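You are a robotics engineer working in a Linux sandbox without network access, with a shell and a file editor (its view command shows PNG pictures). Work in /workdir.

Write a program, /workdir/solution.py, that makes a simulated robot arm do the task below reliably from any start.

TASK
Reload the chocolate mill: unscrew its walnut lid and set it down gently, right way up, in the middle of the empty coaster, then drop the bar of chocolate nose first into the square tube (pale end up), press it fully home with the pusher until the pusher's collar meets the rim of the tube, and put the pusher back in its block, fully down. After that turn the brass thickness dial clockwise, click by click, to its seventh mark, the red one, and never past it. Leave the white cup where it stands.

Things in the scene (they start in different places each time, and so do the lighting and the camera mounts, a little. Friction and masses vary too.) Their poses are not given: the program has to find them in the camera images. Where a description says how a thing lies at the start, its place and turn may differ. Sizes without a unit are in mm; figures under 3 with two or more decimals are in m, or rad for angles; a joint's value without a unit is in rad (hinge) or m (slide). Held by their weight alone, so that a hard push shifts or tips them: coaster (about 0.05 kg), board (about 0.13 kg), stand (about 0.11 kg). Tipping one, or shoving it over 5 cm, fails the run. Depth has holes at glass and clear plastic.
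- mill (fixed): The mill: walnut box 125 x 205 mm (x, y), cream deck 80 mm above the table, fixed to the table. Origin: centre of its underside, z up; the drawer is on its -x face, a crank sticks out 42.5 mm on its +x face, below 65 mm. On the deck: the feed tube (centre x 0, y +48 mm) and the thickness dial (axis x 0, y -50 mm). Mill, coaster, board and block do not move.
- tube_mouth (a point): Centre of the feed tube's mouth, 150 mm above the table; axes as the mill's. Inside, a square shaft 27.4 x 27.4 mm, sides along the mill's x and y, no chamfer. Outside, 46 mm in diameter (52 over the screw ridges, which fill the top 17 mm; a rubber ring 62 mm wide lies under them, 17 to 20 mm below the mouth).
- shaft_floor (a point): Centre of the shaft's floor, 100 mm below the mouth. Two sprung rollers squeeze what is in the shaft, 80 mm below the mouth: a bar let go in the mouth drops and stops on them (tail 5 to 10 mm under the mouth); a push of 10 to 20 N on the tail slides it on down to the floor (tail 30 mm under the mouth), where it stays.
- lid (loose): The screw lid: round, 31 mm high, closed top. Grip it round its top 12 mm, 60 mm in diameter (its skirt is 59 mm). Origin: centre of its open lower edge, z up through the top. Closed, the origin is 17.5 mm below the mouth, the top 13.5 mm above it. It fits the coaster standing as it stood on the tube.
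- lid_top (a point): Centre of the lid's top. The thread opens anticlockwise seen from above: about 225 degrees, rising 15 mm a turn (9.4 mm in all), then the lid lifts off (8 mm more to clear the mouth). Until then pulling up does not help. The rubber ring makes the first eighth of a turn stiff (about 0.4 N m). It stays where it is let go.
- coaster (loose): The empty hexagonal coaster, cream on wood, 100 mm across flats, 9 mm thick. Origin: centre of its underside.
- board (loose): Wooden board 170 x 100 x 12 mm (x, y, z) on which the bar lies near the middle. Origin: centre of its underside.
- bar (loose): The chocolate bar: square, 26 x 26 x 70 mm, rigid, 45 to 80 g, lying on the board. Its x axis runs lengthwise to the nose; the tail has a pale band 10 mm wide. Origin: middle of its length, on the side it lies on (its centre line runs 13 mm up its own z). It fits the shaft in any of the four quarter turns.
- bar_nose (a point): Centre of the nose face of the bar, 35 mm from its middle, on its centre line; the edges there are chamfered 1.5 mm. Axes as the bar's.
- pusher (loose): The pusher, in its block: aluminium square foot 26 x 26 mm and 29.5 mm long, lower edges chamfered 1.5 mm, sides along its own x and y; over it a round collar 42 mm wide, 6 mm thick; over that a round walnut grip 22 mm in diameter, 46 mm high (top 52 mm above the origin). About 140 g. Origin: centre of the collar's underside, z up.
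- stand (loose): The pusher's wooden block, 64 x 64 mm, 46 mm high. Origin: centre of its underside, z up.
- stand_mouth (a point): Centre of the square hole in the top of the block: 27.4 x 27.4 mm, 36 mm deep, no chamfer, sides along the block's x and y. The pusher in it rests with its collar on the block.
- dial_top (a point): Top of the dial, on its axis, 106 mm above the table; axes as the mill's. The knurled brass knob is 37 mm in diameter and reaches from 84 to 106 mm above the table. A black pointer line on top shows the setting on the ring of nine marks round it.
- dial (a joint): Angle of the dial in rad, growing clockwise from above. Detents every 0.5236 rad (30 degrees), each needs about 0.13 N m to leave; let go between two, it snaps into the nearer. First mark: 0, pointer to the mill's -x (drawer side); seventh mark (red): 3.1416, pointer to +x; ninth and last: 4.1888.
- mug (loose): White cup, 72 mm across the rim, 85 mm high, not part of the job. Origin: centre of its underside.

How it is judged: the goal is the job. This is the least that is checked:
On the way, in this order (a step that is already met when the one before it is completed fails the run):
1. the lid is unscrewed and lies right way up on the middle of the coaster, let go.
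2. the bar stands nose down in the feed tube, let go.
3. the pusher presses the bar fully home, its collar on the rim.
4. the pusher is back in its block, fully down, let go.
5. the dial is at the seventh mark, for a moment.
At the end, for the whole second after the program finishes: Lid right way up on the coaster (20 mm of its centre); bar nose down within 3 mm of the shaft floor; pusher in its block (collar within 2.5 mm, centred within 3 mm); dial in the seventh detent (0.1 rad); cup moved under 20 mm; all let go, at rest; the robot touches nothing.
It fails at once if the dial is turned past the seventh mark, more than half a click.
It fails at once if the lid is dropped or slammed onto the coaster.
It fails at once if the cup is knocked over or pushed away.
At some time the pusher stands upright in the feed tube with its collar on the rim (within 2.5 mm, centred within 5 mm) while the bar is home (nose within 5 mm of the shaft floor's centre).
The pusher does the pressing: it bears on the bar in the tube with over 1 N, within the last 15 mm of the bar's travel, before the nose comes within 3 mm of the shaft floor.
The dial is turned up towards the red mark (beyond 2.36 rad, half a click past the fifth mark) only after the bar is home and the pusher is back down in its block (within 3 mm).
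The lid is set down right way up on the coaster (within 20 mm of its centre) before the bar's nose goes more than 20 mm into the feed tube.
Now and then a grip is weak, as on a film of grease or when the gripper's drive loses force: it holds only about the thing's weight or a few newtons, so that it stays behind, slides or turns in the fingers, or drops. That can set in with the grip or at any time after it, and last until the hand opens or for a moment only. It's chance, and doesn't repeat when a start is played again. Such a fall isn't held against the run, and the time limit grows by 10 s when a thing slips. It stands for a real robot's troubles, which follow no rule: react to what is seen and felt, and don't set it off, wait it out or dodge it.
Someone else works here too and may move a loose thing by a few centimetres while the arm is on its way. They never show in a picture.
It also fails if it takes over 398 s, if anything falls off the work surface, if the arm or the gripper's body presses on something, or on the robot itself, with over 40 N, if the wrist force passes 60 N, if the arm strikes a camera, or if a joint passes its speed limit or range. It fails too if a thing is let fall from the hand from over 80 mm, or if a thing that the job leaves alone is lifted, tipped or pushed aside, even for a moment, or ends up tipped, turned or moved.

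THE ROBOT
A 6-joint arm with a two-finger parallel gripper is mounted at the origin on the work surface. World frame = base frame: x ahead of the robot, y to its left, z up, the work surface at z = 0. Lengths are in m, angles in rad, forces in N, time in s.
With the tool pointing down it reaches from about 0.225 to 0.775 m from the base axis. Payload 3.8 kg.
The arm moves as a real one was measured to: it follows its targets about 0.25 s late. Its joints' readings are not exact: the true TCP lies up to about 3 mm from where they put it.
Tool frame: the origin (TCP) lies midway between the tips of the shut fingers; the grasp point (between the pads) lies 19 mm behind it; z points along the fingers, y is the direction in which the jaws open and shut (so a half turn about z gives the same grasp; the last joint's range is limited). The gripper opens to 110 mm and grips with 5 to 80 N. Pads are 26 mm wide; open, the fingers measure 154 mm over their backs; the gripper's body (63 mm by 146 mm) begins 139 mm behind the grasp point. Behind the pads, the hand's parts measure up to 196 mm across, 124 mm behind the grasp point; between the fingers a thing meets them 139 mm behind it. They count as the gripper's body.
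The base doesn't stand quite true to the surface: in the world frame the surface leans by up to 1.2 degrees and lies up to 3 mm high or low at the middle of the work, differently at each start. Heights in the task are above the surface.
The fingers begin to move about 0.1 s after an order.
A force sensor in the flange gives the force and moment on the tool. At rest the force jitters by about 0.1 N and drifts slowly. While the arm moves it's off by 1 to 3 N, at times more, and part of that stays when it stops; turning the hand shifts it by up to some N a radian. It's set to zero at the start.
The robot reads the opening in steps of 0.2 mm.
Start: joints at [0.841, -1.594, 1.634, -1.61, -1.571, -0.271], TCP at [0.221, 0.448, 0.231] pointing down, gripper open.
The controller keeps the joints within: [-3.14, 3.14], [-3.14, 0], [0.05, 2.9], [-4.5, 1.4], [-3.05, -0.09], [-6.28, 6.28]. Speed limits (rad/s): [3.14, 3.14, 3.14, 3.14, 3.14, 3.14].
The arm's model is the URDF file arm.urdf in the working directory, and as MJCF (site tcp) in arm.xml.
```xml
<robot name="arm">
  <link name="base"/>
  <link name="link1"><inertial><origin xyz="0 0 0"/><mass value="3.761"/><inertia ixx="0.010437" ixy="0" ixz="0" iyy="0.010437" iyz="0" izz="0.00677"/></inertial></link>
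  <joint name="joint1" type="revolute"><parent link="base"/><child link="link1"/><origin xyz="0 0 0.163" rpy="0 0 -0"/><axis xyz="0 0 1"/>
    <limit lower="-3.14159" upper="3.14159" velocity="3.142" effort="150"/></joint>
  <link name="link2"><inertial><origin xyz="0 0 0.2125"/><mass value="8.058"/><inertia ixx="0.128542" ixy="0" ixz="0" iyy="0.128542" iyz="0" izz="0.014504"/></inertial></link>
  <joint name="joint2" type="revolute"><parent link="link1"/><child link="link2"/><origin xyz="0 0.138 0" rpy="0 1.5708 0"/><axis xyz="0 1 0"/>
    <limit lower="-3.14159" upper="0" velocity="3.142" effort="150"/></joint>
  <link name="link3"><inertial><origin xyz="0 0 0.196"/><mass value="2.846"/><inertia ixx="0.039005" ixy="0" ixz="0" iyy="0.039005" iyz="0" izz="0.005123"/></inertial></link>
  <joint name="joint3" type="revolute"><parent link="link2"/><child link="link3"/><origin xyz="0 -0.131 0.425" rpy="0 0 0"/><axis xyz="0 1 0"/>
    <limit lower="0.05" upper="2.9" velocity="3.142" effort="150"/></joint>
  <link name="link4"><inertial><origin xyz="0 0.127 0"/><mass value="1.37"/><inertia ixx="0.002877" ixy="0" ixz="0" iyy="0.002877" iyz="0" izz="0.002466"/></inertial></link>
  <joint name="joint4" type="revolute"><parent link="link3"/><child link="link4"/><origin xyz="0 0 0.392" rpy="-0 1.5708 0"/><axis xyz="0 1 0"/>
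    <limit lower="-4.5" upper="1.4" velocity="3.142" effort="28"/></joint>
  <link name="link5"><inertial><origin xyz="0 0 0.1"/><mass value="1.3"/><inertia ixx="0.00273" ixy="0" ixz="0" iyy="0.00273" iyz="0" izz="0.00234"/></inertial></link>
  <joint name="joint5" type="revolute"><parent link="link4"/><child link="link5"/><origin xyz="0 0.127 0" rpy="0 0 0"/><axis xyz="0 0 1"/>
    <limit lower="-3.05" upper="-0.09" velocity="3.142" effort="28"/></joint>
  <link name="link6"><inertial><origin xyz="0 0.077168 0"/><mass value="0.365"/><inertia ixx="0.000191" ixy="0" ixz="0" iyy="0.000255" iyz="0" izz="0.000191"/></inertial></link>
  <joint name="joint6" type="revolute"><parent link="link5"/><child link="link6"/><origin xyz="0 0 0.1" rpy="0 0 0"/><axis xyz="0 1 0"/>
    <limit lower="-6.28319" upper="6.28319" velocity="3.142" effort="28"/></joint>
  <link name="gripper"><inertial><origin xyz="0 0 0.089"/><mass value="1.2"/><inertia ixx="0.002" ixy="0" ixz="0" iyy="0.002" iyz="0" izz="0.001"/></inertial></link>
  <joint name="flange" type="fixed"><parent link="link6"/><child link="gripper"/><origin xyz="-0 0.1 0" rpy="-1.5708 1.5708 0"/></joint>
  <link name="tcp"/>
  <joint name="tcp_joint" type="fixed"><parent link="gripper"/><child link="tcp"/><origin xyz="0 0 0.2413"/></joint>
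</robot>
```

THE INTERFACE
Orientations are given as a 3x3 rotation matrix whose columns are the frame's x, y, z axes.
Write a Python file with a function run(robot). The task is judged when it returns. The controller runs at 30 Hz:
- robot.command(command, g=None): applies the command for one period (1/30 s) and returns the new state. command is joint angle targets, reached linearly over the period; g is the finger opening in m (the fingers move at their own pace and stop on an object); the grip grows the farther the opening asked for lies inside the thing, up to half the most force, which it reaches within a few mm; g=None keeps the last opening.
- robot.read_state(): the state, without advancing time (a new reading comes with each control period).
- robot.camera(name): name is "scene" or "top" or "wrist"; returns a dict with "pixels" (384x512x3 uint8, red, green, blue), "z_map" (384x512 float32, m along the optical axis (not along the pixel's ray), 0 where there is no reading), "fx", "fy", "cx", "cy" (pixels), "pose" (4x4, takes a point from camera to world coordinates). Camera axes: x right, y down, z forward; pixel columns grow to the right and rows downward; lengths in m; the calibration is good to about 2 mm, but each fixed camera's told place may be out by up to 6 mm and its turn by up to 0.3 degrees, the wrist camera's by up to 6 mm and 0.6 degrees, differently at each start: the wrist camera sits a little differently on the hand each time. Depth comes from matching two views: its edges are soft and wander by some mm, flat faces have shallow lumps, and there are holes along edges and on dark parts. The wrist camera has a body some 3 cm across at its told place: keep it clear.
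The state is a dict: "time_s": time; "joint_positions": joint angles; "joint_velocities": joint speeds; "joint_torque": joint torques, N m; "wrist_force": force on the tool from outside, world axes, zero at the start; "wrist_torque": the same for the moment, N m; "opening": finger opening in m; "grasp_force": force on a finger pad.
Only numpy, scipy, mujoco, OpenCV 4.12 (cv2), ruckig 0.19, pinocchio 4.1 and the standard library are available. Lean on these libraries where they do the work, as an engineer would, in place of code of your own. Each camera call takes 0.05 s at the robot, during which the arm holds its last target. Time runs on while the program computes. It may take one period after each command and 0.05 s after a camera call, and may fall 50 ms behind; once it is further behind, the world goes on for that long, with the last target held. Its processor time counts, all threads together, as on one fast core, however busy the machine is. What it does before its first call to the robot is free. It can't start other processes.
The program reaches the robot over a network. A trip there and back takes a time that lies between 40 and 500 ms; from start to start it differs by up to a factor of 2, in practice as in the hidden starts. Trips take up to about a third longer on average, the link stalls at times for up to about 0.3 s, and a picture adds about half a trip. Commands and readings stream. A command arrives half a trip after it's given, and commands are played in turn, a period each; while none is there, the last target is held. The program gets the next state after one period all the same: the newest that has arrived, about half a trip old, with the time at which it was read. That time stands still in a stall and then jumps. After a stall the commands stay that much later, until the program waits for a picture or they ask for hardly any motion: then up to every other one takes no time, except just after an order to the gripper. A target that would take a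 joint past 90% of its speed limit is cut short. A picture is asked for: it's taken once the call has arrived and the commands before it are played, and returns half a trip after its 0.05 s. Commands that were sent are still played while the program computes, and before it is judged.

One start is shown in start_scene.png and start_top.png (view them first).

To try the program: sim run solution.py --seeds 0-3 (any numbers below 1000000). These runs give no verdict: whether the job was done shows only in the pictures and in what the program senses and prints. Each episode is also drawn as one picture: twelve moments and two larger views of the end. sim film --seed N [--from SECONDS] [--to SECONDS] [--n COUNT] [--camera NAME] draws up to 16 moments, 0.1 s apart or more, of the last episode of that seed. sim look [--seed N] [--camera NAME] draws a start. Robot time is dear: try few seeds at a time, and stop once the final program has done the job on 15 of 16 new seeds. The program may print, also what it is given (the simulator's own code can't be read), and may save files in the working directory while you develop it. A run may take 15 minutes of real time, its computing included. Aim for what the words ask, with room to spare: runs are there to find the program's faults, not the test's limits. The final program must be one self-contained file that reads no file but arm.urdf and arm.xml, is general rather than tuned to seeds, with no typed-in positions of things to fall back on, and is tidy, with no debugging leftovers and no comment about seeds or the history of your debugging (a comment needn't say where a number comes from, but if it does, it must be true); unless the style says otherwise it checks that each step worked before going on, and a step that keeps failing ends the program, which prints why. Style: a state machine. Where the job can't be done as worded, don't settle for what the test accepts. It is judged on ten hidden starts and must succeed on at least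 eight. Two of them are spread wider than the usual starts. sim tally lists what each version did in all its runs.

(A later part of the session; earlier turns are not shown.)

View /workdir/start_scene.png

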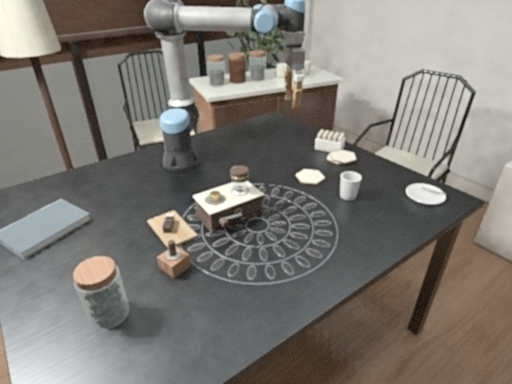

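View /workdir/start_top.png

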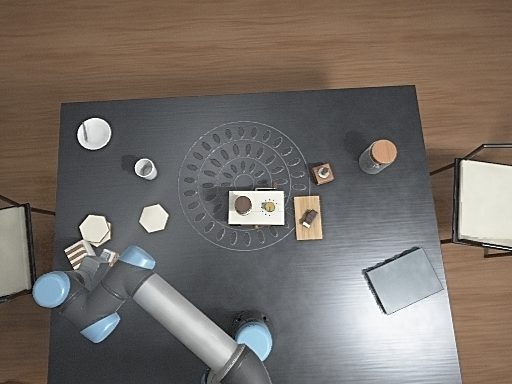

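```bash
cd /workdir; python - <<'E'
s=open('solution.py').read()
def rep(a,b):
    global s
    assert s.count(a)==1,(a,s.count(a)); s=s.replace(a,b)
def between(a,b,new):
    global s
    i=s.index(a); j=s.index(b,i); s=s[:i]+new+s[j:]
rep('TIME_LIMIT = 398.0\n','')
rep('QUARTERS = np.arange(4) * np.pi / 2\n','QUARTERS = np.arange(4) * np.pi / 2\nTWELFTHS = np.arange(12) * np.pi / 6\n')
rep('''def frame(''','''def rolled(angle):
    return twist([0, 0, 0, angle, 0, 0])


def frame(''')
between('Shape = namedtuple','# ---------------------------------------------------------------- vision','''# distance: signed distance function; rim: visible edges; width: where gripped; hull: outermost points
Shape = namedtuple("Shape", "name distance rim width hull", defaults=(None, None))
NO_RIM = np.zeros((0, 6))
MILL = Shape("mill", deck_distance, square_rim(DECK_HALF, DECK_Z))
BLOCK = Shape("block", block_distance, square_rim(BLOCK_HALF, BLOCK_Z))
LID = Shape("lid", lid_distance, NO_RIM, 0.060,
            np.vstack([round_rim(0.030, 0), round_rim(0.030, LID_HEIGHT)])[:, :3])
BAR = Shape("bar", bar_distance, NO_RIM, 0.026, np.array(list(product((-1, 1), repeat=3))) * BAR_HALF)
PUSHER = Shape("pusher", pusher_distance,
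               np.vstack([round_rim(0.021, COLLAR_Z), round_rim(0.011, PUSHER_TOP, 24)]), 0.022,
               np.vstack([square_rim(0.013, -FOOT_LENGTH, 2), round_rim(0.021, 0),
                          round_rim(0.011, PUSHER_TOP)])[:, :3])


def underside(shape, pose):
    return apply(pose, shape.hull)[:, 2].min()


''')
rep('from collections import Counter, deque, namedtuple\n','from collections import Counter, deque, namedtuple\nfrom itertools import product\n')
rep('''def level_top_view''','''def best_fit(view, shape, starts, spread, points):
    """The pose that explains the points best, of those reached from several first guesses."""
    bare, few = shape._replace(rim=NO_RIM), thin(points, 120)
    fits = [refine(view, bare, start, spread, (0,), few)[0] for start in starts]
    return max(fits, key=lambda pose: match(shape, pose, points))


def level_top_view''')
rep('''        self.mount_error = np.eye(4)
''','''        self.mount_error = np.eye(4)
        self.told_mount = inv(self.fk(self.q)) @ robot.camera("wrist")["pose"]
''')
rep('deque([self.state["wrist_force"]], 9)','deque([self.state["wrist_force"]], 7)')
between('    def settle(self)','    def follow','''    def settle(self):
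        """Give the arm time to catch up with its target before the next order takes effect."""
        self.pause(0.55)

    def tare(self):
        """The force reading of the moment, as a zero: it shifts whenever the hand turns."""
        self.pause(0.25)
        return np.mean(self.forces, axis=0)

''')
between('    def travel(self','    def set_opening','''    def travel(self, pose, height, wrist, speed, watch):
        """Go up to `height` if below it, across, and down to the pose."""
        start = self.target
        above = raised(pose, max(height - pose[2, 3], 0))
        q_above = self.posture(above, wrist)
        if q_above is None:
            raise Setback("a pose is out of reach")
        if start[2, 3] < height - 0.002:
            self.move(raised(start, height - start[2, 3]), speed, watch=watch)
        self.move(above, speed, q_end=q_above, watch=watch)
        if pose[2, 3] < height:
            self.move(pose, min(speed, 0.25), watch=watch)

    def feel(self, legs, zero, yielding=False):
        """Creep up or down until the force against the motion grows too large.

        Each leg is (height above the start at which it ends, speed, force limit).
        Returns whether the hand met something; if so it is back where it felt it.
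        When `yielding`, the hand also drifts the way it is pushed sideways.
        """
        pose = self.target
        start, end, sense, waited = pose[2, 3], legs[-1][0], np.sign(legs[-1][0]), 0.0

        def leg_at(z):
            return next((leg for leg in legs if sense * (z - start - leg[0]) < 0), legs[-1])

        while waited < 1.2:
            force, z = self.force - zero, self.tool[2, 3]
            if -sense * force[2] > leg_at(z)[2] or np.linalg.norm(force[:2]) > 25:
                pose[2, 3] = z
                self.step_to(pose)
                return True
            left = sense * (start + end - pose[2, 3])
            if left < 1e-6:
                waited += PERIOD
                if abs(z - pose[2, 3]) < 0.0005:
                    break
            elif self.stale < 3:
                pose[2, 3] += sense * min(leg_at(pose[2, 3])[1] * PERIOD, left)
            if yielding and not self.stale:
                pose[:2, 3] += (force[:2] - np.clip(force[:2], -2, 2)) * 7e-5 * PERIOD
            self.step_to(pose)
        return False

''')
rep('''        self.pause(0.2)
        return self.state["grasp_force"] > 25 and abs(self.state["opening"] - width + 0.003) < 0.004''','''        self.pause(0.1)
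        return self.state["grasp_force"] > 25 and abs(self.state["opening"] - width + 0.003) < 0.004''')
rep('''        return View(shot, self.from_base @ shot["pose"] @ self.mount_error, self.tool, self.state["opening"])''','''        told = self.from_base @ shot["pose"]
        return View(shot, told @ self.mount_error, told @ inv(self.told_mount), self.state["opening"])''')
s=s[:s.index('# ---------------------------------------------------------------- the job')]+'''# ---------------------------------------------------------------- the job

class Job:
    """The state machine. A state returns the next one, or raises Setback to go back."""

    TRIES = 5
    ON_TABLE = (0.004, 0.004, 0.003, 0.002, 0.002, 0.05)
    IN_JAWS = (0.005, 1e-4, 0.005, 1e-3, 0.05, 1e-3)
    ANY_WAY = (0.02, 0.02, 0.02, 0.3, 0.3, 0.3)

    def __init__(self, robot):
        self.arm = Arm(robot)
        self.first_top = self.top = self.view = None
        self.top_offset = np.eye(4)
        self.mill = self.coaster = self.block = self.bar_home = None
        self.poses = {}
        self.held = self.in_hand = None
        self.pressed = False
        self.setbacks = Counter()

    def run(self):
        state = self.survey
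        while state is not None:
            name = state.__name__
            print(f"{self.arm.state['time_s']:6.1f} s  {name}")
            try:
                state = state()
            except Setback as setback:
                print(f"{self.arm.state['time_s']:6.1f} s  {name}: {setback}")
                self.setbacks[name] += 1
                if self.setbacks[name] >= self.TRIES:
                    print(f"Giving up: {name} failed {self.TRIES} times, last because {setback}.")
                    return
                state = setback.state or state
        print("The job is done.")

    # ------------------------------------------------------------ moving among things

    def obstacles(self, spare=None):
        """Points on and under what stands on the table.

        `spare` is the shape about to be gripped: it is left out, and what is
        close to it is taken from the last wrist picture instead of the top one.
        """
        top, view = self.top, self.view
        points = top.points[top.valid & (top.height > 0.02) & (top.height < 0.19)]
        if spare:
            pose = self.poses[spare.name]
            close = view.valid & (view.height > 0.018) & (view.height < 0.17) & (view.depth > 0.235)
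            close = cv2.erode(close.astype(np.uint8), np.ones((3, 3), np.uint8)) > 0
            points = np.vstack([points[flat_distance(points, pose[:3, 3]) > 0.09], thin(view.points[close], 4000)])
            points = points[spare.distance(apply(inv(pose), points)) > 0.008]
        return np.vstack([points[points[:, 2] > drop + 0.018] - drop * UP for drop in np.arange(0, 0.15, 0.025)])

    def skyline(self, start, end):
        """Height at which the TCP passes over everything between two points."""
        top = self.top
        points = [thin(top.points[top.valid & (top.height > 0.07) & (top.height < 0.18)], 1500)]
        points += [apply(self.poses[shape.name], shape.hull) for shape in (LID, BAR, PUSHER)
                   if shape is not self.held and shape.name in self.poses]
        points = np.vstack(points)
        aside = np.min([flat_distance(points, point) for point in np.linspace(start, end, 20)], axis=0)
        return max(0.11, np.max(points[:, 2] + 0.012 - 0.5 * np.maximum(aside - 0.1, 0)))

    def go(self, pose, wrist=None):
        """Take the hand, and what it holds, over everything in the way to a pose."""
        arm, start = self.arm, self.arm.target
        height = self.skyline(start[:3, 3], pose[:3, 3])
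        if self.held:
            height += max(end[2, 3] - underside(self.held, end @ self.in_hand) for end in (start, pose))
        arm.travel(pose, height, wrist, 0.25 if self.held else 0.4, self.watch_hold if self.held else None)

    def lift(self, height, speed=0.15):
        self.arm.move(raised(self.arm.target, height), speed, watch=self.watch_hold if self.held else None)

    @staticmethod
    def room(pose, opening, obstacles):
        near = obstacles[flat_distance(obstacles, pose[:3, 3]) < 0.3]
        if len(near) < 4:
            return np.inf
        return np.partition(hand_distance(apply(inv(pose), near), opening), 3)[3]

    def choose(self, options, opening, obstacles):
        """The first (tool pose, ...) that is in reach and has ample room, else the roomiest."""
        best, most = None, 0.002
        for option in options:
            pose = option[0]
            if lean(pose) < np.radians(112) or pose[2, 3] - 0.013 * abs(pose[2, 0]) < 0.003:
                continue
            if lean(pose) < np.radians(125) and pose[2, 3] < 0.1:
                continue
            room = self.room(pose, opening, obstacles)
            if room > most and self.arm.reaches(pose) and self.arm.reaches(raised(pose, 0.1)):
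                best, most = option, room
                if room > 0.015:
                    break
        return best

    def nearest_first(self, options):
        now = self.arm.target
        return sorted(options, key=lambda option: gap(option[0], now)[1])

    def choose_seat(self, seats, opening, support=0.06):
        """(tool pose, seat) for one of the seats; what is within `support` of it is no obstacle."""
        obstacles = self.obstacles()
        obstacles = obstacles[flat_distance(obstacles, seats[0][:3, 3]) > support]
        return self.choose(self.nearest_first([(self.holding_at(seat), seat) for seat in seats]), opening, obstacles)

    # ------------------------------------------------------------ looking

    def look(self):
        self.view = self.arm.look()
        return self.view

    def look_down(self, point):
        """A picture from straight above a point."""
        yaw = heading(point) + (np.pi if np.hypot(*point[:2]) < 0.36 else 0)
        pose = hand(point, yaw) @ shift(0.072)
        pose[2, 3] = max(point[2] + 0.05, self.skyline(pose[:3, 3], pose[:3, 3]))
        self.go(pose)
        return self.look()

    def overview(self):
        """Swing the arm out of the way and take the top picture; returns the table frame it shows."""
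        arm = self.arm
        self.lift(max(TRAVEL_Z - arm.target[2, 3], 0))
        upright = np.r_[arm.q[0], arm.home[1:5], np.clip(arm.q[5], -2, 2)]
        aside = np.r_[arm.home[0] + 0.5, upright[1:]]
        arm.move(arm.fk(upright), 0.4, q_end=upright)
        arm.follow(np.array([upright, aside]), 0, 1, 1.2)
        arm.pause(0.3)
        shot = arm.robot.camera("top")
        table, view = level_top_view(shot)
        self.top = View(shot, self.top_offset @ view.pose)
        return table

    def search(self, shape, locate):
        """Look for a thing where it was last known, then wherever the top picture has changed."""
        self.arm.opening = 0.08
        for view, place in self.views_of(self.poses[shape.name][:3, 3].copy()):
            found = locate(view, place)
            if found is not None:
                self.poses[shape.name] = found
                return found
        raise Setback(f"the {shape.name} is nowhere to be seen")

    def views_of(self, last):
        tool = self.arm.target
        if np.linalg.norm(tool[:3, 3] - last) < 0.04:
            self.lift(0.065)
            if lean(tool) > 2.9:
                yield self.look(), last
        yield self.look_down(np.r_[last[:2], min(last[2], MOUTH[2])]), last
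        self.overview()
        top, first = self.top, self.first_top
        risen = top.valid & first.valid & (top.height - first.height > 0.012) & (top.height < 0.18)
        spots = [np.median(top.points[blob], axis=0) for blob in top.blobs(risen, 25)]
        spots = [spot for spot in spots if 0.25 < np.hypot(*spot[:2]) < 0.82]
        for spot in sorted(spots, key=lambda spot: flat_distance(spot, last))[:3]:
            yield self.look_down(spot), spot

    def loose_patches(self, view, shape, near):
        """Masks of the patches round a point that are no fixture and no other thing of the job."""
        mask = view.around(near, 0.2) & (view.height > 0.017)
        points = view.points[mask]
        others = [(mill_distance, self.mill), (block_distance, self.block)]
        others += [(other.distance, self.poses[other.name]) for other in (LID, PUSHER) if other is not shape]
        mask[mask] = np.min([distance(apply(inv(pose), points)) for distance, pose in others], axis=0) > 0.004
        return sorted(view.blobs(mask, 200), key=lambda blob: flat_distance(view.points[blob].mean(0), near))[:3]

    def sight_mill(self, view):
        """The mill as seen from where the arm is now, which cancels the arm's own error there."""
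        pose, evidence = refine(view, MILL, self.mill, (0.002, 0.002, 0.002, 0.002, 0.002, 0.004), (6, 3, 2))
        print("   mill", good_edges(evidence, pose), np.round((inv(self.mill) @ pose @ shift(*MOUTH))[:3, 3] * 1000 - MOUTH * 1000, 1))  # DEBUG
        return pose if good_edges(evidence, pose) > 20 and gap(pose, self.mill)[0] < 0.006 else self.mill

    def sight_block(self, view):
        """Update the block's pose; returns whether the picture shows it well."""
        pose, evidence = refine(view, BLOCK, self.block, self.ON_TABLE)
        if good_edges(evidence, pose) < 30 or gap(pose, self.block)[0] > 0.002:
            level = view.around(self.block[:3, 3], 0.1) & (np.abs(view.height - BLOCK_Z) < 0.003)
            for blob in view.blobs(level, 500):
                centre, length, width, angle = fit_rectangle(view.points[blob])
                if 0.060 < width <= length < 0.070:
                    pose, evidence = refine(view, BLOCK, shift(*centre) @ yawed(angle), self.ON_TABLE)
        print("   block", good_edges(evidence, pose), np.round(pose[:3, 3] * 1000, 1), np.degrees(heading(pose[:3, 0])).round(1) % 90)  # DEBUG
        if good_edges(evidence, pose) < 20:
            return False
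        self.block = min((pose @ yawed(yaw) for yaw in QUARTERS), key=lambda turn: gap(turn, self.block)[1])
        return True

    def sight_coaster(self, view):
        mask = view.around(self.coaster[:3, 3], 0.11) & (np.abs(view.height - COASTER_Z) < 0.004)
        for blob in view.blobs(mask, 1500):
            points = view.points[blob]
            centre, radius = cv2.minEnclosingCircle((points[:, :2] * 1000).astype(np.float32))
            if abs(radius - 58) < 4:
                self.coaster = shift(centre[0] / 1000, centre[1] / 1000, np.median(points[:, 2]) - COASTER_Z)
                return True
        return False

    def tail_depth(self, view):
        """How far under the mouth the top of what is in the shaft lies, and whether it is pale."""
        local = apply(inv(self.mill), view.points) - MOUTH
        inside = view.valid & (np.abs(local[..., :2]) < 0.008).all(2)
        if inside.sum() < 40:
            return np.inf, False
        red, _, blue = np.median(view.rgb[inside], axis=0)
        deck = view.valid & (np.abs(local[..., 2] + MOUTH[2] - DECK_Z) < 0.003)
        print("   tail", -np.median(local[inside][:, 2]), np.median(view.rgb[inside], axis=0), np.median(view.grey[deck]))  # DEBUG
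        return -np.median(local[inside][:, 2]), np.median(view.grey[inside]) > 0.4 * np.median(view.grey[deck])

    # ------------------------------------------------------------ holding

    def take(self, shape, tool, pose):
        """Lower the open hand to a grasp and close it."""
        arm = self.arm
        arm.move(tool, 0.07)
        arm.settle()
        if not arm.grip(shape.width):
            arm.set_opening(shape.width + 0.025)
            raise Setback(f"no firm grip on the {shape.name}", self.seeker(shape))
        self.held, self.in_hand = shape, inv(tool) @ pose

    def let_go(self):
        self.poses[self.held.name] = self.arm.target @ self.in_hand
        self.arm.set_opening(self.held.width + 0.02)
        self.held = None

    def seeker(self, shape):
        return {"lid": self.find_lid, "bar": self.find_bar, "pusher": self.find_pusher}[shape.name]

    def lose(self, why):
        shape = self.held
        self.let_go()
        raise Setback(f"the {shape.name} {why}", self.seeker(shape))

    def watch_hold(self):
        if self.arm.empty:
            self.lose("slipped out of the hand")

    def check_hold(self):
        """Look how the held thing lies in the fingers; returns how far it has slid and turned."""
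        view = self.look()
        self.watch_hold()
        shape, expected = self.held, view.tool @ self.in_hand
        points = view.points[view.around(view.tool[:3, 3], 0.09) & (view.height > 0.016)]
        local = apply(inv(view.tool), points)
        points = points[(np.abs(local[:, 1]) < shape.width / 2 - 0.003)
                        & (np.linalg.norm(local, axis=1) < 0.075)
                        & (mill_distance(apply(inv(self.mill), points)) > 0.004)
                        & (block_distance(apply(inv(self.block), points)) > 0.004)]
        if len(points) < 60:
            return 0.0, 0.0
        pose, _ = refine(view, shape, expected, self.IN_JAWS, points=points)
        if match(shape, pose, points) < 0.9:
            starts = [view.tool @ pitched(angle) @ self.in_hand for angle in np.radians((0, 25, -25, 50, -50, 80, -80))]
            starts = [pose] + [raised(start, drop) for start in starts for drop in (0, -0.015)]
            pose = best_fit(view, shape, starts, np.multiply(self.IN_JAWS, (4, 1, 4, 1, 8, 1)), points)
            pose, _ = refine(view, shape, pose, self.IN_JAWS, points=points)
        self.in_hand = inv(view.tool) @ pose
        print("   hold", shape.name, len(points), round(match(shape, pose, points), 2), np.round((inv(expected) @ pose)[:3, 3] * 1000, 1), np.degrees(gap(pose, expected)[1]).round(1), self.arm.state["opening"], self.arm.state["grasp_force"])  # DEBUG
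        return gap(pose, expected)

    def try_hold(self, height):
        """Lift the thing a little; if it does not follow the hand, put it back and start over."""
        arm = self.arm
        speed = 0.003 if height < 0.005 else 0.012
        if arm.feel([(height, speed, 10.0)], arm.tare(), True):
            self.lose("does not come free")
        slid, turned = self.check_hold()
        if slid > 0.003 or turned > 0.1 or arm.state["grasp_force"] < 15:
            arm.feel([(-height, 0.004, 3.0)], arm.tare())
            self.lose("slips in the fingers")

    def holding_at(self, pose):
        """Tool pose that puts the held thing at `pose`."""
        return pose @ inv(self.in_hand)

    def line_up(self, seat):
        """Bring the held thing straight above its seat; returns a force zero and its height over it."""
        arm = self.arm
        zero = arm.tare()
        height = max((arm.target @ self.in_hand)[2, 3] - seat[2, 3], 0.005)
        arm.move(raised(self.holding_at(seat), height), 0.03, watch=self.watch_hold)
        return zero, height

    def set_down(self, seat):
        """Lower the held thing by feel until it stands at `seat`, and let go."""
        self.go(raised(self.holding_at(seat), 0.022))
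        self.check_hold()
        zero, height = self.line_up(seat)
        landed = self.arm.feel([(0.003 - height, 0.025, 6.0), (-0.005 - height, 0.002, 2.5)], zero)
        print("   landed", landed, ((self.arm.target @ self.in_hand)[2, 3] - seat[2, 3]) * 1000)  # DEBUG
        self.arm.pause(0.3)
        self.let_go()

    def slide_in(self, seat, reach, then):
        """Ease the held thing's square end, which enters `reach` above its seat, into a hole.

        `then` are the further legs, as (height above the seat, speed, force limit).
        Returns the force zero and whether the thing was stopped on the way.
        """
        arm = self.arm
        zero, height = self.line_up(seat)
        legs = [(reach + 0.003, 0.025, 6.0), (reach - 0.004, 0.003, 6.0)] + then
        stopped = arm.feel([(end - height, speed, limit) for end, speed, limit in legs], zero, True)
        print("   slide", stopped, np.round(arm.force - zero, 1), round(self.height_over(seat) * 1000, 1))  # DEBUG
        self.watch_hold()
        if stopped and self.height_over(seat) > reach - 0.006:
            self.lift(0.015, 0.04)
            raise Setback(f"the {self.held.name} does not enter the hole")
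        return zero, stopped

    def height_over(self, seat):
        return (self.arm.target @ self.in_hand)[2, 3] - seat[2, 3]

    # ------------------------------------------------------------ finding the way about

    def survey(self):
        self.arm.from_base = inv(self.overview())
        found = find_things(self.top)
        missing = [name for name, pose in found.items() if pose is None]
        if missing:
            raise Setback("cannot find the " + " or the ".join(missing))
        self.first_top = self.top
        self.mill, self.coaster, self.block = found["mill"], found["coaster"], found["block"]
        self.poses = {"bar": raised(found["bar"], 0.025), "pusher": raised(self.block, BLOCK_Z)}
        print("   ", {k: np.round(v[:2, 3], 3).tolist() for k, v in found.items()})  # DEBUG
        return self.calibrate

    def sight_deck(self, view):
        """The mill's pose from one view, when the camera's mount may still be some mm out."""
        deck = view.blobs(view.around(self.mill[:3, 3], 0.16) & (np.abs(view.height - DECK_Z) < 0.013), 5000)
        if not deck:
            raise Setback("the deck is not in the wrist picture", self.survey)
        points = view.points[deck[0]]
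        centre, _, _, angle = fit_rectangle(points)
        yaw = heading(self.mill[:3, 0]) + wrap(2 * (angle - heading(self.mill[:3, 1]))) / 2
        guess = shift(*centre[:2], np.median(points[:, 2]) - DECK_Z) @ yawed(yaw)
        return refine(view, MILL, guess, (0.01, 0.01, 0.01, 0.03, 0.03, 0.05), (6, 3, 2))

    def calibrate(self):
        """Fit the wrist camera's mount and the mill's pose together, from four views of the deck."""
        arm, sightings = self.arm, []
        arm.opening = 0.11
        for x, y, yaw in ((0.05, 0.0, np.pi), (0.0, -0.03, np.pi / 2), (-0.05, -0.05, 0.0), (-0.05, 0.06, 0.0)):
            self.go(self.mill @ hand((x, y, TRAVEL_Z), yaw), wrist=-1.0)
            sightings.append(self.sight_deck(self.look()))
        mill, mount, scatter = fit_mount(sightings)
        print("   calib", np.round(mount[:3, 3] * 1000, 1), round(scatter, 2))  # DEBUG
        if not scatter < 1.5:
            raise Setback("the views of the deck disagree")
        lid = apply(inv(mill) @ self.view.pose @ mount @ inv(self.view.pose), self.view.points[self.view.valid])
        lid = lid[(flat_distance(lid, MOUTH) < 0.02) & (lid[:, 2] > MOUTH[2])]
        if len(lid) < 200:
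            raise Setback("the lid is not on the tube", self.survey)

        table = frame(mill[:3, 2] * (mill[:3, 2] @ mill[:3, 3]), mill[:3, 2])
        arm.mount_error, arm.from_base = arm.mount_error @ mount, inv(table) @ arm.from_base
        mill = inv(table) @ mill
        correction = shift(*(mill - self.mill)[:2, 3])
        self.top_offset = correction @ self.top_offset
        self.top.points = apply(correction, self.top.points)
        self.mill, self.coaster, self.block = mill, correction @ self.coaster, correction @ self.block
        self.poses = {name: correction @ pose for name, pose in self.poses.items()}
        self.poses["lid"] = mill @ shift(*MOUTH[:2], np.median(lid[:, 2]) - LID_HEIGHT)
        self.bar_home = self.poses["bar"][:3, 3] - BAR_HALF[2] * UP
        return self.touch_lid

    def touch_lid(self):
        """Touch the lid's top: views from above cannot tell how far the camera is from the fingertips."""
        arm = self.arm
        arm.opening = 0.0
        top = self.poses["lid"] @ hand((0, 0, LID_HEIGHT))
        arm.move(raised(top, 0.009))
        arm.pause(1.0)
        touched = arm.feel([(-0.018, 0.004, 3.0)], arm.tare())
        error = arm.target[2, 3] + 0.0005 - top[2, 3]
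        self.lift(0.012)
        print("   touch", touched, round(error * 1000, 1), round(top[2, 3] * 1000, 1))  # DEBUG
        if not touched or error > 0.008:
            raise Setback("the lid's top was not felt near where it is seen")
        arm.mount_error = inv(arm.told_mount) @ shift(z=-error) @ arm.told_mount @ arm.mount_error
        arm.from_base = raised(arm.from_base, -error)
        return self.unscrew_lid

    # ------------------------------------------------------------ the lid

    def locate_lid(self, view, near):
        """The lid standing upright or upside down."""
        for patch in self.loose_patches(view, LID, near):
            points = view.points[patch]
            face, length, width, inside = top_face(points)
            if 0.054 < width <= length < 0.068:
                closed = (flat_distance(points[inside], face[:3, 3]) < 0.015).sum() > 0.1 * inside.sum()
                return face @ (shift(z=-LID_HEIGHT) if closed else rolled(np.pi))
        return None

    def find_lid(self):
        lid = self.search(LID, self.locate_lid)
        upright = lean(lid) < 0.06
        if upright and flat_distance(lid[:3, 3], apply(self.mill, MOUTH)) < 0.004 and lid[2, 3] > DECK_Z:
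            return self.unscrew_lid
        print("   lid", np.round((lid - self.coaster)[:3, 3] * 1000, 1), lean(lid))  # DEBUG
        if upright and flat_distance(lid[:3, 3], self.coaster[:3, 3]) < 0.008:
            return self.find_bar
        return self.grip_lid

    def grip_lid(self):
        lid = self.poses["lid"]
        turns = [lid @ yawed(yaw) for yaw in TWELFTHS]
        options = self.nearest_first([(turn @ hand((0, 0, LID_HEIGHT - 0.018)), turn) for turn in turns])
        option = self.choose(options, 0.08, self.obstacles(LID))
        if option is None:
            raise Setback("there is no way to grip the lid as it lies", self.find_lid)
        self.go(raised(option[0], 0.03))
        self.take(LID, *option)
        self.try_hold(0.012)
        return self.place_lid

    def unscrew_lid(self):
        arm = self.arm
        base = self.poses["lid"][2, 3]
        lid = self.mill @ shift(*MOUTH[:2], base)
        grasp = lid @ hand((0, 0, LID_HEIGHT - 0.019))
        arm.opening = 0.085
        self.go(raised(grasp, 0.031), wrist=1.5)
        arm.set_opening(0.085)
        self.take(LID, grasp, lid)
        zero = arm.force
        turned = np.clip((base + LID_HEIGHT - LID_SHUT_TOP - 0.001) / THREAD_RISE, 0, THREAD_TURN)
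        path = [arm.q]
        for angle in np.linspace(0, THREAD_TURN - turned + 0.45, 30)[1:]:
            path.append(arm.ik(lid @ shift(z=angle * THREAD_RISE) @ yawed(angle) @ inv(lid) @ grasp, path[-1]))
        if not arm.follow(np.array(path), 0, 1, 1.1, lambda: abs(arm.force[2] - zero[2]) > 20):
            self.lose("binds on its thread")
        arm.pause(0.8)
        self.try_hold(0.004)
        return self.place_lid

    def place_lid(self):
        seats = [self.coaster @ shift(z=COASTER_Z) @ yawed(yaw) for yaw in TWELFTHS]
        option = self.choose_seat(seats, 0.09)
        if option is None:
            raise Setback("there is no room for the hand over the coaster")
        tool, seat = option
        lookout = tool @ shift(0.06)
        lookout[2, 3] = self.skyline(lookout[:3, 3], tool[:3, 3]) + 0.02
        self.go(lookout)
        self.check_hold()
        if not self.sight_coaster(self.view):
            raise Setback("the coaster is not where it was")
        seat[:3, 3] = self.coaster[:3, 3] + COASTER_Z * UP
        self.set_down(seat)
        return self.find_lid

    # ------------------------------------------------------------ the bar

    def locate_bar(self, view, near):
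        """The bar lying on a side, or standing on an end."""
        for patch in self.loose_patches(view, BAR, near):
            points = view.points[patch]
            face, length, width, inside = top_face(points)
            red, green, _ = view.rgb[patch][inside].T
            if not 0.021 < width < 0.032:
                continue
            if length < 0.033 and face[2, 3] > 0.06:
                pale = np.median(green) > 0.88 * np.median(red) and np.median(green) > 120
                return face @ shift(z=-BAR_HALF[0]) @ pitched(np.pi / 2 if pale else -np.pi / 2)
            if 0.063 < length < 0.078:
                along = apply(inv(face), points[inside])[:, 0]
                ahead, behind = (np.median(green[sign * along > length / 2 - 0.009]) for sign in (1, -1))
                return face @ shift(z=-BAR_HALF[2]) @ yawed(np.pi if ahead > behind else 0)
        return None

    def find_bar(self):
        if flat_distance(self.poses["bar"][:3, 3], apply(self.mill, MOUTH)) < 0.03:
            self.lift(0.05)
            depth, pale = self.tail_depth(self.look_down(apply(self.mill, MOUTH)))
            if -0.003 < depth < 0.035:
                self.poses["bar"] = self.mill @ shift(*MOUTH - (depth + BAR_HALF[0]) * UP) @ pitched(np.pi / 2)
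                if not pale:
                    raise Setback("the bar is in the shaft with its pale end down")
                return self.find_pusher
        self.search(BAR, self.locate_bar)
        return self.grip_bar

    @staticmethod
    def bar_grasps(bar, tilts):
        """(tool pose, bar pose) with the hand leaning towards the tail by one of the tilts, in degrees."""
        sides = [bar @ rolled(roll) for roll in QUARTERS]
        return [(side @ hand((-0.008 * np.sign(tilt), 0, 0.001), 0, np.radians(tilt)), side)
                for tilt in tilts for side in sides]

    def grip_bar(self):
        """Grip the bar so that it can go nose down; failing that, so that it can be laid better."""
        obstacles = self.obstacles(BAR)
        option = (self.choose(self.bar_grasps(self.poses["bar"], (45, 38, 31, 25)), 0.055, obstacles)
                  or self.choose(self.bar_grasps(self.poses["bar"], (0, -20, -45)), 0.045, obstacles))
        if option is None:
            raise Setback("there is no room to grip the bar", self.find_bar)
        tool, bar = option
        print("   bar", np.round(bar[:3, 3], 3), np.degrees(heading(bar[:3, 0])).round(), np.degrees(np.pi - lean(tool)).round())  # DEBUG
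        self.arm.opening = 0.055
        self.go(raised(tool, 0.035 + 0.025 * abs(bar[2, 0])))
        seen = self.locate_bar(self.look(), bar[:3, 3])
        if seen is not None: print("   bar seen", np.round((inv(bar) @ seen)[:3, 3] * 1000, 1), seen[:3, 0] @ bar[:3, 0])  # DEBUG
        if seen is None or gap(seen, bar)[0] > 0.006 or abs(seen[:3, 0] @ bar[:3, 0]) < 0.995:
            raise Setback("the bar has been moved", self.find_bar)
        correction = shift(*(seen - bar)[:3, 3])
        self.take(BAR, correction @ tool, correction @ bar)
        self.try_hold(0.012)
        return self.insert_bar

    def free_length(self):
        """How much of the held bar can go into the shaft before the fingertips near the rim."""
        tips = apply(inv(self.in_hand), np.array([[0.013, 0, 0], [-0.013, 0, 0]]))
        return BAR_HALF[0] - tips[:, 0].max() - 0.007

    def insert_bar(self):
        seats = [self.mill @ shift(*MOUTH + BAR_HALF[0] * UP) @ yawed(yaw) @ pitched(np.pi / 2) for yaw in QUARTERS]
        option = self.choose_seat(seats, 0.05, support=0.16)
        if option is None or self.free_length() < 0.012:
            return self.relay_bar
        tool, seat = option
        self.go(raised(tool, 0.025))
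        slid, turned = self.check_hold()
        if slid > 0.008 or turned > 0.2:
            raise Setback("the bar has shifted in the fingers")
        seat = self.sight_mill(self.view) @ inv(self.mill) @ seat
        self.slide_in(seat, 0.0, [(-min(self.free_length(), 0.024), 0.008, 8.0)])
        self.let_go()
        return self.find_bar

    def relay_bar(self):
        """Put the bar back on the board, turned so that it can be gripped well."""
        obstacles = self.obstacles()
        obstacles = obstacles[flat_distance(obstacles, self.bar_home) > 0.06]
        lying = [shift(*self.bar_home + BAR_HALF[2] * UP) @ yawed(yaw) for yaw in TWELFTHS]
        lying = [bar for bar in lying if self.choose(self.bar_grasps(bar, (45,)), 0.07, obstacles)]
        standing = [shift(*self.bar_home + BAR_HALF[0] * UP) @ yawed(yaw) @ pitched(np.pi / 2) for yaw in TWELFTHS]
        option = (lying and self.choose_seat(lying, 0.05)) or self.choose_seat(standing, 0.05)
        if not option:
            raise Setback("the bar cannot be put down with this grip")
        self.set_down(option[1])
        return self.find_bar

    # ------------------------------------------------------------ the pusher

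    def locate_pusher(self, view, near):
        """The pusher standing in the block or the tube, or else however it has fallen."""
        if flat_distance(near, self.block[:3, 3]) < 0.05:
            self.sight_block(view)
        for socket in (self.block @ shift(z=BLOCK_Z), self.mill @ shift(*MOUTH)):
            points = view.points[view.around(socket[:3, 3], 0.018) & (view.height > socket[2, 3] + 0.045)]
            if len(points) > 150:
                top = points[np.abs(points[:, 2] - np.percentile(points[:, 2], 70)) < 0.002].mean(0)
                guess = socket.copy()
                guess[:3, 3] = top - PUSHER_TOP * socket[:3, 2]
                pose = refine(view, PUSHER, guess, (0.002, 0.002, 0.002, 0.003, 0.003, 1e-6), (3, 2))[0]
                print("   pusher", np.round((inv(socket) @ pose)[:3, 3] * 1000, 1))  # DEBUG
                return pose
        for patch in self.loose_patches(view, PUSHER, near):
            points = view.points[cv2.erode(patch.astype(np.uint8), np.ones((3, 3), np.uint8)) > 0]
            if len(points) < 150:
                continue
            centre, length, _, angle = fit_rectangle(points)
            top = np.percentile(points[:, 2], 99)
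            if length > 0.095:
                continue
            starts = [shift(*centre[:2], top - 0.024) @ yawed(angle + end) @ pitched(pitch) @ shift(z=-0.011) @ yawed(roll)
                      for end in (0, np.pi) for pitch in (1.3, 1.75) for roll in (0, np.pi / 4)]
            starts += [shift(*centre[:2], top - PUSHER_TOP) @ yawed(yaw) for yaw in TWELFTHS[:3]]
            pose = best_fit(view, PUSHER, starts, self.ANY_WAY, points)
            pose = refine(view, PUSHER._replace(rim=NO_RIM), pose, self.ANY_WAY, (0,), points)[0]
            print("   fallen pusher", match(PUSHER, pose, points), np.round(pose[:3, 3], 3), np.degrees(lean(pose)), pose[2, :3])  # DEBUG
            if match(PUSHER, pose, points) > 0.85 and length > 0.035 + 0.03 * np.sin(lean(pose)):
                return pose
        return None

    def find_pusher(self):
        offset = (inv(self.block) @ self.search(PUSHER, self.locate_pusher))[:3, 3] - BLOCK_Z * UP
        if self.pressed and np.hypot(*offset[:2]) < 0.0025 and abs(offset[2]) < 0.0018:
            return self.check_home
        return self.grip_pusher

    def grip_pusher(self):
        """Upright, it is gripped just above the collar, so that a weak grip can still press."""
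        pusher = self.poses["pusher"]
        turns = [pusher @ yawed(yaw) for yaw in QUARTERS]
        if lean(pusher) < 0.5:
            options = self.nearest_first([(turn @ hand((0, 0, COLLAR_Z + 0.003)), turn) for turn in turns])
        else:
            turn = max(turns, key=lambda turn: turn[2, 0])
            options = [(turn @ hand((0, 0, 0.024), 0, np.radians(tilt) - lean(pusher)), turn)
                       for tilt in (45, 35, 25, 15)]
        obstacles = self.obstacles(PUSHER)
        option = self.choose(options, 0.045, obstacles[flat_distance(obstacles, pusher[:3, 3]) > 0.05])
        if option is None:
            raise Setback("there is no room to grip the pusher", self.find_pusher)
        tool, pusher = option
        self.arm.opening = 0.045
        self.go(raised(tool, 0.056))
        view = self.look()
        near = view.points[view.around(pusher[:3, 3], 0.06)]
        if (np.abs(pusher_distance(apply(inv(pusher), near))) < 0.0015).sum() < 600:
            raise Setback("the pusher has been moved", self.find_pusher)
        self.take(PUSHER, tool, pusher)
        return self.lift_pusher

    def lift_pusher(self):
        self.try_hold(0.012)
        self.lift(0.03, 0.06)
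        return self.return_pusher if self.pressed else self.press_bar

    def press_bar(self):
        arm = self.arm
        option = self.choose_seat([self.mill @ shift(*MOUTH) @ yawed(yaw) for yaw in QUARTERS], 0.045, support=0.16)
        if option is None:
            return self.return_pusher
        tool, seat = option
        self.go(raised(tool, FOOT_LENGTH + 0.025))
        self.check_hold()
        seat = self.sight_mill(self.view) @ inv(self.mill) @ seat
        zero, _ = self.slide_in(seat, FOOT_LENGTH, [(FOOT_LENGTH - 0.005, 0.004, 12.0), (0.001, 0.006, 27.0)])
        sliding = np.clip((arm.force - zero)[2], 0, 20)
        landed = arm.feel([(-0.015, 0.002, sliding + 10)], zero, True)
        print("   pressed", landed, np.round(arm.force - zero, 1), self.height_over(seat))  # DEBUG
        self.check_hold()
        left = self.height_over(seat)
        print("   left", left, np.round(arm.force - zero, 1))  # DEBUG
        if left > 0.0012:
            self.lose(f"stopped with its collar {left * 1000:.1f} mm above the rim")
        self.pressed = True
        return self.lift_pusher

    def return_pusher(self):
        option = self.choose_seat([self.block @ shift(z=BLOCK_Z) @ yawed(yaw) for yaw in QUARTERS], 0.045)
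        if option is None:
            raise Setback("there is no room for the hand over the block")
        tool, seat = option
        seat = inv(self.block) @ seat
        self.go(raised(tool, FOOT_LENGTH + 0.025))
        self.check_hold()
        if not self.sight_block(self.view):
            self.go(raised(tool, 0.12) @ shift(0.065))
            self.sight_block(self.look())
            raise Setback("the block is not where it was")
        self.slide_in(self.block @ seat, FOOT_LENGTH, [(0.003, 0.009, 8.0), (-0.006, 0.002, 4.0)])
        self.let_go()
        return self.find_pusher

    def check_home(self):
        depth, _ = self.tail_depth(self.look_down(apply(self.mill, MOUTH)))
        if depth < 0.0275:
            self.pressed = False
            raise Setback("the bar is not fully home", self.find_pusher)
        return self.turn_dial

    # ------------------------------------------------------------ the dial

    def dial_mark(self):
        """The mark, counted from 0, at which the last picture shows the pointer."""
        angle = read_dial(self.view, self.mill)
        print("   dial", angle / CLICK)  # DEBUG
        mark = None if angle is None else round(angle / CLICK)
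        if mark is None or abs(angle - mark * CLICK) > 0.12 or not 0 <= mark <= RED_MARK:
            self.look_down(apply(self.mill, DIAL_TOP))
            raise Setback("the dial's pointer is not seen at a mark up to the red one")
        return mark

    def turn_dial(self):
        arm, clicks = self.arm, RED_MARK - self.dial_mark()
        axis = self.mill @ shift(*DIAL_TOP)
        grasp = axis @ hand((0, 0, -0.016))
        arm.opening = DIAL_WIDTH + 0.018
        self.go(raised(grasp, 0.03), wrist=0.0)
        arm.move(grasp, 0.07)
        arm.settle()
        if arm.grip(DIAL_WIDTH):
            for click in range(1, clicks + 1):
                arm.move(axis @ yawed(-click * CLICK) @ inv(axis) @ grasp, spin=1.0)
                arm.pause(0.2)
            arm.settle()
        arm.set_opening(DIAL_WIDTH + 0.018)
        self.lift(0.08)
        self.look()
        return self.check_dial

    def check_dial(self):
        if self.dial_mark() != RED_MARK:
            raise Setback("the dial is short of the red mark", self.turn_dial)
        return None


def run(robot):
    cv2.setNumThreads(1)
    Job(robot).run()
'''
rep('''        raise Setback("the dial's pointer does not show")''','''        return None''')
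rep('''"""Angle of the pointer, clockwise from the first mark."""''','''"""Angle of the pointer, clockwise from the first mark; None if it does not show."""''')
rep('''def good_edges''','''def fit_mount(sightings):
    """From (pose, evidence) of one thing in several views: its pose, the camera's offset, the misfit."""
    spread = np.array([0.01, 0.01, 0.01, 0.02, 0.02, 0.02, 0.004, 0.004, 0.004, 0.01, 0.01, 0.01])

    def unpack(x):
        return sightings[0][0] @ twist((x * spread)[:6]), twist((x * spread)[6:])

    def errors(x):
        pose, mount = unpack(x)
        return [seen.errors(pose, seen.view.pose @ mount) for _, seen in sightings]

    def residuals(x):
        return np.concatenate([x] + [part for parts in errors(x) for part in parts])

    x = least_squares(residuals, np.zeros(12), loss="soft_l1", max_nfev=15).x
    x = least_squares(residuals, x, loss="cauchy", max_nfev=15).x
    return *unpack(x), np.max([np.median(np.abs(edges)) for edges, _ in errors(x)])


def good_edges''')
rep('''        red, _, blue = np.median(view.rgb[inside], axis=0)
''','')
open('solution.py','w').write(s)
s=open('dev.py').read()
rep("a=s.job.arm;","\n        if not hasattr(s,'job'): s.mount=c; return c\n        a=s.job.arm;")
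rep("pickle.dump((r.pics,r.log)","[p.update(tm=r.job.arm.told_mount) for p in r.pics]; pickle.dump((r.pics,r.log)")
open('dev.py','w').write(s)
s=open('off.py').read()
rep("class R:\n","class R:\n    def camera(s,n): return dict(pose=np.eye(4))\n")
rep("arm.fk(s['joint_positions']),s['opening'])","p['fb']@p['pose']@inv(p['tm']) if 'tm' in p else arm.fk(s['joint_positions']),s['opening'])")
open('off.py','w').write(s)
E
python -m py_compile solution.py; time sim run dev.py --seeds 2-5
```

```text
seed 2: ran (156.9 s, 0.72 s of it while the program computed)
  peaks (forces smoothed over 0.04 s; joint_speed as a share of its limit): {'wrist_N': 19.63, 'joint_speed': 0.47}; upsets: ['coaster was moved 19 mm at 36.0 s']
  printed:
       0.0 s  survey
        {'mill': [0.62, 0.015], 'coaster': [0.361, 0.34], 'block': [0.623, -0.191], 'bar': [0.467, -0.333]}
       2.8 s  calibrate
       calib [-0.8 -3.9 -0.5] 0.4
      14.8 s  touch_lid
       touch True 2.4 163.2
      20.0 s  unscrew_lid
       hold lid 6604 0.99 [-0.8  0.  -0.1] 0.0 0.056595 40.344076718829456
      32.4 s  place_lid
       hold lid 6660 0.98 [0.1 0.  0.1] 0.0 0.056595 40.34454362510587
       hold lid 6806 0.98 [-0.1  0.   0. ] 0.1 0.056595 40.34456645946193
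       landed True -0.29247941420531415
      44.6 s  find_lid
       lid [-0.7 -0.9  8.8] 0.004173889833442821
      46.7 s  find_bar
      52.2 s  grip_bar
       bar [ 0.46  -0.334  0.024] 7.0 45.0
       bar seen [-1.2 -0.1 -0.1] 0.9999685656693158
       hold bar 3211 0.98 [ 0.3  0.  -0.1] 0.4 0.023793 39.99864491489802
      61.3 s  insert_bar
       hold bar 3091 0.98 [0.4 0.  0.1] 0.5 0.023793 39.998654659061685
       mill 80 [-0.3  0.2 -0.1]
       slide False [-0.1 -0.2  0.3] -24.0
      74.0 s  find_bar
       tail 0.00899417154762458 [205. 186. 159.] 226.66667
      77.2 s  find_pusher
       block 93 [ 617.2 -193.    -0.5] 12.8
       pusher [0. 0. 0.]
      80.2 s  grip_pusher
      85.3 s  lift_pusher
       hold pusher 1598 0.98 [ -0.6   0.1 -12.3] 0.4 0.020328 6.200163513422012
      93.2 s  lift_pusher: the pusher slips in the fingers
      93.2 s  find_pusher
       block 69 [ 617.3 -193.2   -0.6] 12.9
       pusher [-0.1  0.2  0.1]
      95.3 s  grip_pusher
     100.2 s  lift_pusher
       hold pusher 1701 0.98 [-0.3  0.  -0.1] 0.1 0.018018 39.99978584004566
     104.3 s  press_bar
       hold pusher 1687 0.97 [ 0.1 -0.1 -0. ] 0.2 0.018018 39.9998387490632
       mill 75 [ 0.1  0.2 -0.1]
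       slide False [0.2 0.1 2. ] 1.0
       pressed True [-3.4 -0.  13. ] -0.0005811770548196926
       hold pusher 1653 0.99 [ 0.2 -0.   0. ] 0.6 0.018018 39.99971875338815
       left -0.0005715237042634713 [-3.6 -0.2 11.5]
     120.5 s  lift_pusher
       hold pusher 1694 0.98 [-0.2 -0.  -0.1] 0.5 0.018018 39.99978042105795
     124.6 s  return_pusher
       hold pusher 1666 0.98 [0.2 0.  0.1] 0.1 0.018018 39.999548138002865
       block 33 [ 617.5 -193.1   -0.6] 12.8
       slide True [-1.2  0.5  4.7] -0.2
     138.2 s  find_pusher
       block 71 [ 617.3 -193.2   -0.6] 12.8
       pusher [ 0.8 -0.2 -0. ]
     140.3 s  check_home
       tail 0.029545467158737987 [85. 78. 68.] 226.66667
     143.2 s  turn_dial
       dial 1.9844418743610956
     155.2 s  check_dial
       dial 5.897148414817665
    The job is done.
    saved d/r21976498.pkl real 494 cam 70 27
seed 3: ran (141.17 s, 0.2 s of it while the program computed)
  peaks (forces smoothed over 0.04 s; joint_speed as a share of its limit): {'wrist_N': 18.73, 'joint_speed': 0.47}; upsets: ['coaster was moved 25 mm at 5.3 s']
  printed:
       0.0 s  survey
        {'mill': [0.586, 0.015], 'coaster': [0.48, 0.247], 'block': [0.676, -0.231], 'bar': [0.57, -0.358]}
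       2.7 s  calibrate
       calib [-1.1  0.7  0.1] 0.42
      14.4 s  touch_lid
       touch True -1.5 163.4
      20.5 s  unscrew_lid
       hold lid 6926 0.99 [-0.4  0.  -0.1] 0.1 0.056595 40.366017063497566
      32.7 s  place_lid
       hold lid 6975 0.98 [-0.1  0.  -0.1] 0.1 0.056595 40.366880555375246
       hold lid 7111 0.98 [-0.1 -0.   0.1] 0.2 0.056595 40.36689283922897
       landed True -0.3076804563566481
      44.0 s  find_lid
       lid [-0.5 -0.9  8.8] 0.0027580206343903405
      46.0 s  find_bar
      51.8 s  grip_bar
       bar [ 0.57  -0.356  0.024] 36.0 45.0
       bar seen [-0.9  0.2  0.2] 0.9999954712748553
       hold bar 3326 0.98 [ 0.5  0.  -0.1] 0.2 0.023793 39.99883673670638
      61.2 s  insert_bar
       hold bar 3119 0.99 [ 0.3 -0.   0.3] 0.4 0.023793 39.99896128806313
       mill 72 [ 0.1  0.3 -0.2]
       slide False [-0.4 -0.1 -0.4] -24.0
      73.8 s  find_bar
       tail 0.008626526337158769 [201. 183. 157.] 226.0
      77.0 s  find_pusher
       block 91 [ 677.2 -228.6   -0.9] 81.5
       pusher [0.3 0.  0.2]
      80.1 s  grip_pusher
      85.0 s  lift_pusher
       hold pusher 1820 0.97 [ 0.2 -0.  -0.4] 0.6 0.019173 39.998766025073564
      89.0 s  press_bar
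       hold pusher 1808 0.98 [ 0.3 -0.   0.1] 0.4 0.019173 39.99864220259042
       mill 75 [0.3 0.1 0. ]
       slide False [0.8 0.  1.8] 1.0
       pressed True [-2.3  0.5 13.3] -0.00045818597309754683
       hold pusher 1771 0.99 [-0.1 -0.   0.1] 0.2 0.019173 39.9987936866637
       left -0.0003782180492797327 [0.2 0.1 7.5]
     104.9 s  lift_pusher
       hold pusher 1825 0.98 [-0.1  0.  -0.1] 0.0 0.019173 39.998772513736185
     108.9 s  return_pusher
       hold pusher 1771 0.98 [ 0.  -0.  -0.1] 0.2 0.019173 39.99872153272008
       block 31 [ 677.3 -228.7   -0.9] 81.4
       slide True [-0.9  0.7  5.2] -0.1
     122.7 s  find_pusher
       block 67 [ 677.2 -228.8   -0.9] 81.4
       pusher [-1.  -0.2 -0.1]
     124.7 s  check_home
       tail 0.02929133541425266 [98. 89. 76.] 225.66667
     127.7 s  turn_dial
       dial 2.007308977109249
     139.6 s  check_dial
       dial 5.948289138007173
    The job is done.
    saved d/r21971366.pkl real 443 cam 59 24
seed 4: ran (165.04 s, 0.33 s of it while the program computed)
  peaks (forces smoothed over 0.04 s; joint_speed as a share of its limit): {'wrist_N': 22.74, 'joint_speed': 0.47}
  printed:
       0.0 s  survey
        {'mill': [0.493, 0.054], 'coaster': [0.608, 0.252], 'block': [0.556, -0.224], 'bar': [0.37, -0.326]}
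       2.9 s  calibrate
       calib [-0.3  1.   0.2] 0.3
      15.5 s  touch_lid
       touch True 5.1 163.2
      20.1 s  unscrew_lid
       hold lid 6434 0.99 [-0.3 -0.  -0.2] 0.2 0.056595 40.379115272262425
      32.9 s  place_lid
       hold lid 6467 0.98 [ 0.1  0.  -0.1] 0.0 0.056595 40.37910723251116
       hold lid 6620 0.98 [-0.   0.   0.1] 0.3 0.056595 40.379217107802106
       landed True -0.47352443262165844
      45.1 s  find_lid
       lid [-0.8 -0.7  8.7] 0.0038819599689648193
      47.3 s  find_bar
      53.5 s  grip_bar
       bar [ 0.375 -0.327  0.024] 1.0 45.0
       bar seen [-0.9 -0.3  0.6] 0.9999007928676367
       hold bar 2920 0.98 [-0.7  0.  -5.5] 11.7 0.024486 11.17351546883583
      67.2 s  grip_bar: the bar slips in the fingers
      67.2 s  find_bar
      71.4 s  grip_bar
       bar [ 0.375 -0.327  0.024] 1.0 45.0
       bar seen [-1.  -0.1  0.6] 0.9999141413728816
       hold bar 3035 0.97 [ 1.   0.  -0.3] 0.3 0.022638000000000002 39.996307153887756
      80.6 s  insert_bar
       hold bar 2947 0.99 [0.2 0.  0.2] 0.1 0.022638000000000002 39.995582552110136
       mill 86 [-0.2 -0.  -0.6]
       slide False [-0.3 -0.3  0.2] -24.0
      94.3 s  find_bar
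       tail 0.008949642022339499 [203. 184. 160.] 227.66667
      97.9 s  find_pusher
       block 93 [ 561.6 -223.4   -1. ] 73.1
       pusher [ 0.1 -0.2 -0. ]
     101.2 s  grip_pusher
     106.5 s  lift_pusher
       hold pusher 1601 0.97 [ 0.   0.  -0.2] 0.1 0.018018 39.99957511376124
     110.9 s  press_bar
       hold pusher 1586 0.97 [0.  0.1 0. ] 0.1 0.018018 39.99955940118525
       mill 74 [0.4 0.2 0. ]
       slide False [ 0.5 -0.3  2.9] 1.0
       pressed True [-2.3 -0.2 14.3] -0.0007634183124168026
       hold pusher 1571 0.98 [0.2 0.1 0. ] 0.3 0.018018 39.999584200268146
       left -0.0007484228605618981 [-4.2 -0.5 19.9]
     127.7 s  lift_pusher
       hold pusher 1593 0.98 [-0.2  0.1 -0.1] 0.1 0.018018 39.999481774284504
     132.2 s  return_pusher
       hold pusher 1579 0.97 [ 0.2 -0.  -0. ] 0.2 0.018018 39.99934034363832
       block 29 [ 561.7 -223.5   -1. ] 73.30000000000001
       slide True [-1.1  0.2  4.5] -0.3
     146.5 s  find_pusher
       block 69 [ 561.8 -223.4   -1. ] 72.9
       pusher [-0.8  0.3 -0.1]
     148.8 s  check_home
       tail 0.029407116729108562 [116. 105.  92.] 227.33333
     152.2 s  turn_dial
       dial 2.996226155827003
     163.3 s  check_dial
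       dial 6.004039363022432
    The job is done.
    saved d/r21980732.pkl real 536 cam 84 27
seed 5: ran (166.42 s, 0.22 s of it while the program computed)
  peaks (forces smoothed over 0.04 s; joint_speed as a share of its limit): {'wrist_N': 28.49, 'joint_speed': 0.47}
  printed:
       0.0 s  survey
        {'mill': [0.442, 0.004], 'coaster': [0.539, 0.324], 'block': [0.538, -0.166], 'bar': [0.359, -0.269]}
       2.9 s  calibrate
       calib [-2.   4.4  0.5] 0.33
      15.8 s  touch_lid
       touch True 2.6 163.4
      20.9 s  unscrew_lid
       hold lid 5712 0.99 [ -0.5   0.  -14.7] 0.3 0.057981 1.9985529207042418
      36.4 s  unscrew_lid: the lid slips in the fingers
      36.4 s  find_lid
      38.7 s  unscrew_lid
       hold lid 6571 0.99 [-0.6  0.   0. ] 0.2 0.054978 40.14609682119044
      53.8 s  place_lid
       hold lid 6619 0.98 [ 0.1  0.  -0. ] 0.4 0.054978 40.14719183804118
       hold lid 6752 0.98 [-0.1  0.  -0. ] 0.3 0.054978 40.1471027021762
       landed True -0.3259130093320548
      66.3 s  find_lid
       lid [ 0.4 -1.4  8.8] 0.0034110078467791097
      68.6 s  find_bar
      75.1 s  grip_bar
       bar [ 0.363 -0.272  0.025] -31.0 38.0
       bar seen [-0.7 -0.3 -0.1] 0.9999970470409234
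       hold bar 3200 0.97 [ 0.5 -0.  -0.2] 0.1 0.022638000000000002 39.99356343791078
      84.0 s  insert_bar
       hold bar 2809 0.99 [ 0.1 -0.   0.1] 0.3 0.022638000000000002 39.99407537110528
       mill 53 [-0.3  0.2 -0.4]
       slide False [ 0.2 -0.1  0.1] -24.0
      97.1 s  find_bar
       tail 0.008684710393517509 [214. 194. 165.] 224.66667
     100.5 s  find_pusher
       block 92 [ 539.6 -166.5   -0.7] 79.3
       pusher [ 0.1 -0.1 -0.1]
     103.5 s  grip_pusher
     108.8 s  lift_pusher
       hold pusher 1628 0.97 [-0.1  0.  -0.2] 0.0 0.018018 39.99934360384941
     113.2 s  press_bar
       hold pusher 1601 0.98 [ 0.1 -0.  -0. ] 0.5 0.018018 39.99957638850901
       mill 73 [ 0.2  0.1 -0.2]
       slide False [0.6 0.1 2.3] 1.0
       pressed True [-3.7  0.7 15. ] -0.0005875637213273721
       hold pusher 1590 0.99 [-0.  -0.   0.2] 0.1 0.018018 39.998929392022546
       left -0.00041815677193901557 [-9.1  0.8 27.8]
     129.6 s  lift_pusher
       hold pusher 1615 0.98 [-0.3 -0.  -0.1] 0.7 0.018018 39.99900511989836
     134.0 s  return_pusher
       hold pusher 1608 0.98 [0.3 0.  0. ] 0.5 0.018018 39.999037352681626
       block 28 [ 540.  -166.4   -1. ] 79.4
       slide True [-0.7  0.1  4.5] -0.0
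     148.0 s  find_pusher
       block 71 [ 539.8 -166.6   -0.8] 79.3
       pusher [ 0. -1. -0.]
     150.2 s  check_home
       tail 0.02935653179807246 [80. 74. 63.] 226.66667
     153.4 s  turn_dial
       dial 3.0310901749679258
     164.6 s  check_dial
       dial 5.992981327606659
    The job is done.
    saved d/r21990183.pkl real 631 cam 79 26
seed 2 drawn, picture: /workdir/pics/film_11_2.png
seed 3 drawn, picture: /workdir/pics/film_11_3.png
seed 4 drawn, picture: /workdir/pics/film_11_4.png
seed 5 drawn, picture: /workdir/pics/film_11_5.png
4 run

real	10m51.916s
user	0m0.076s
sys	0m0.024s
```

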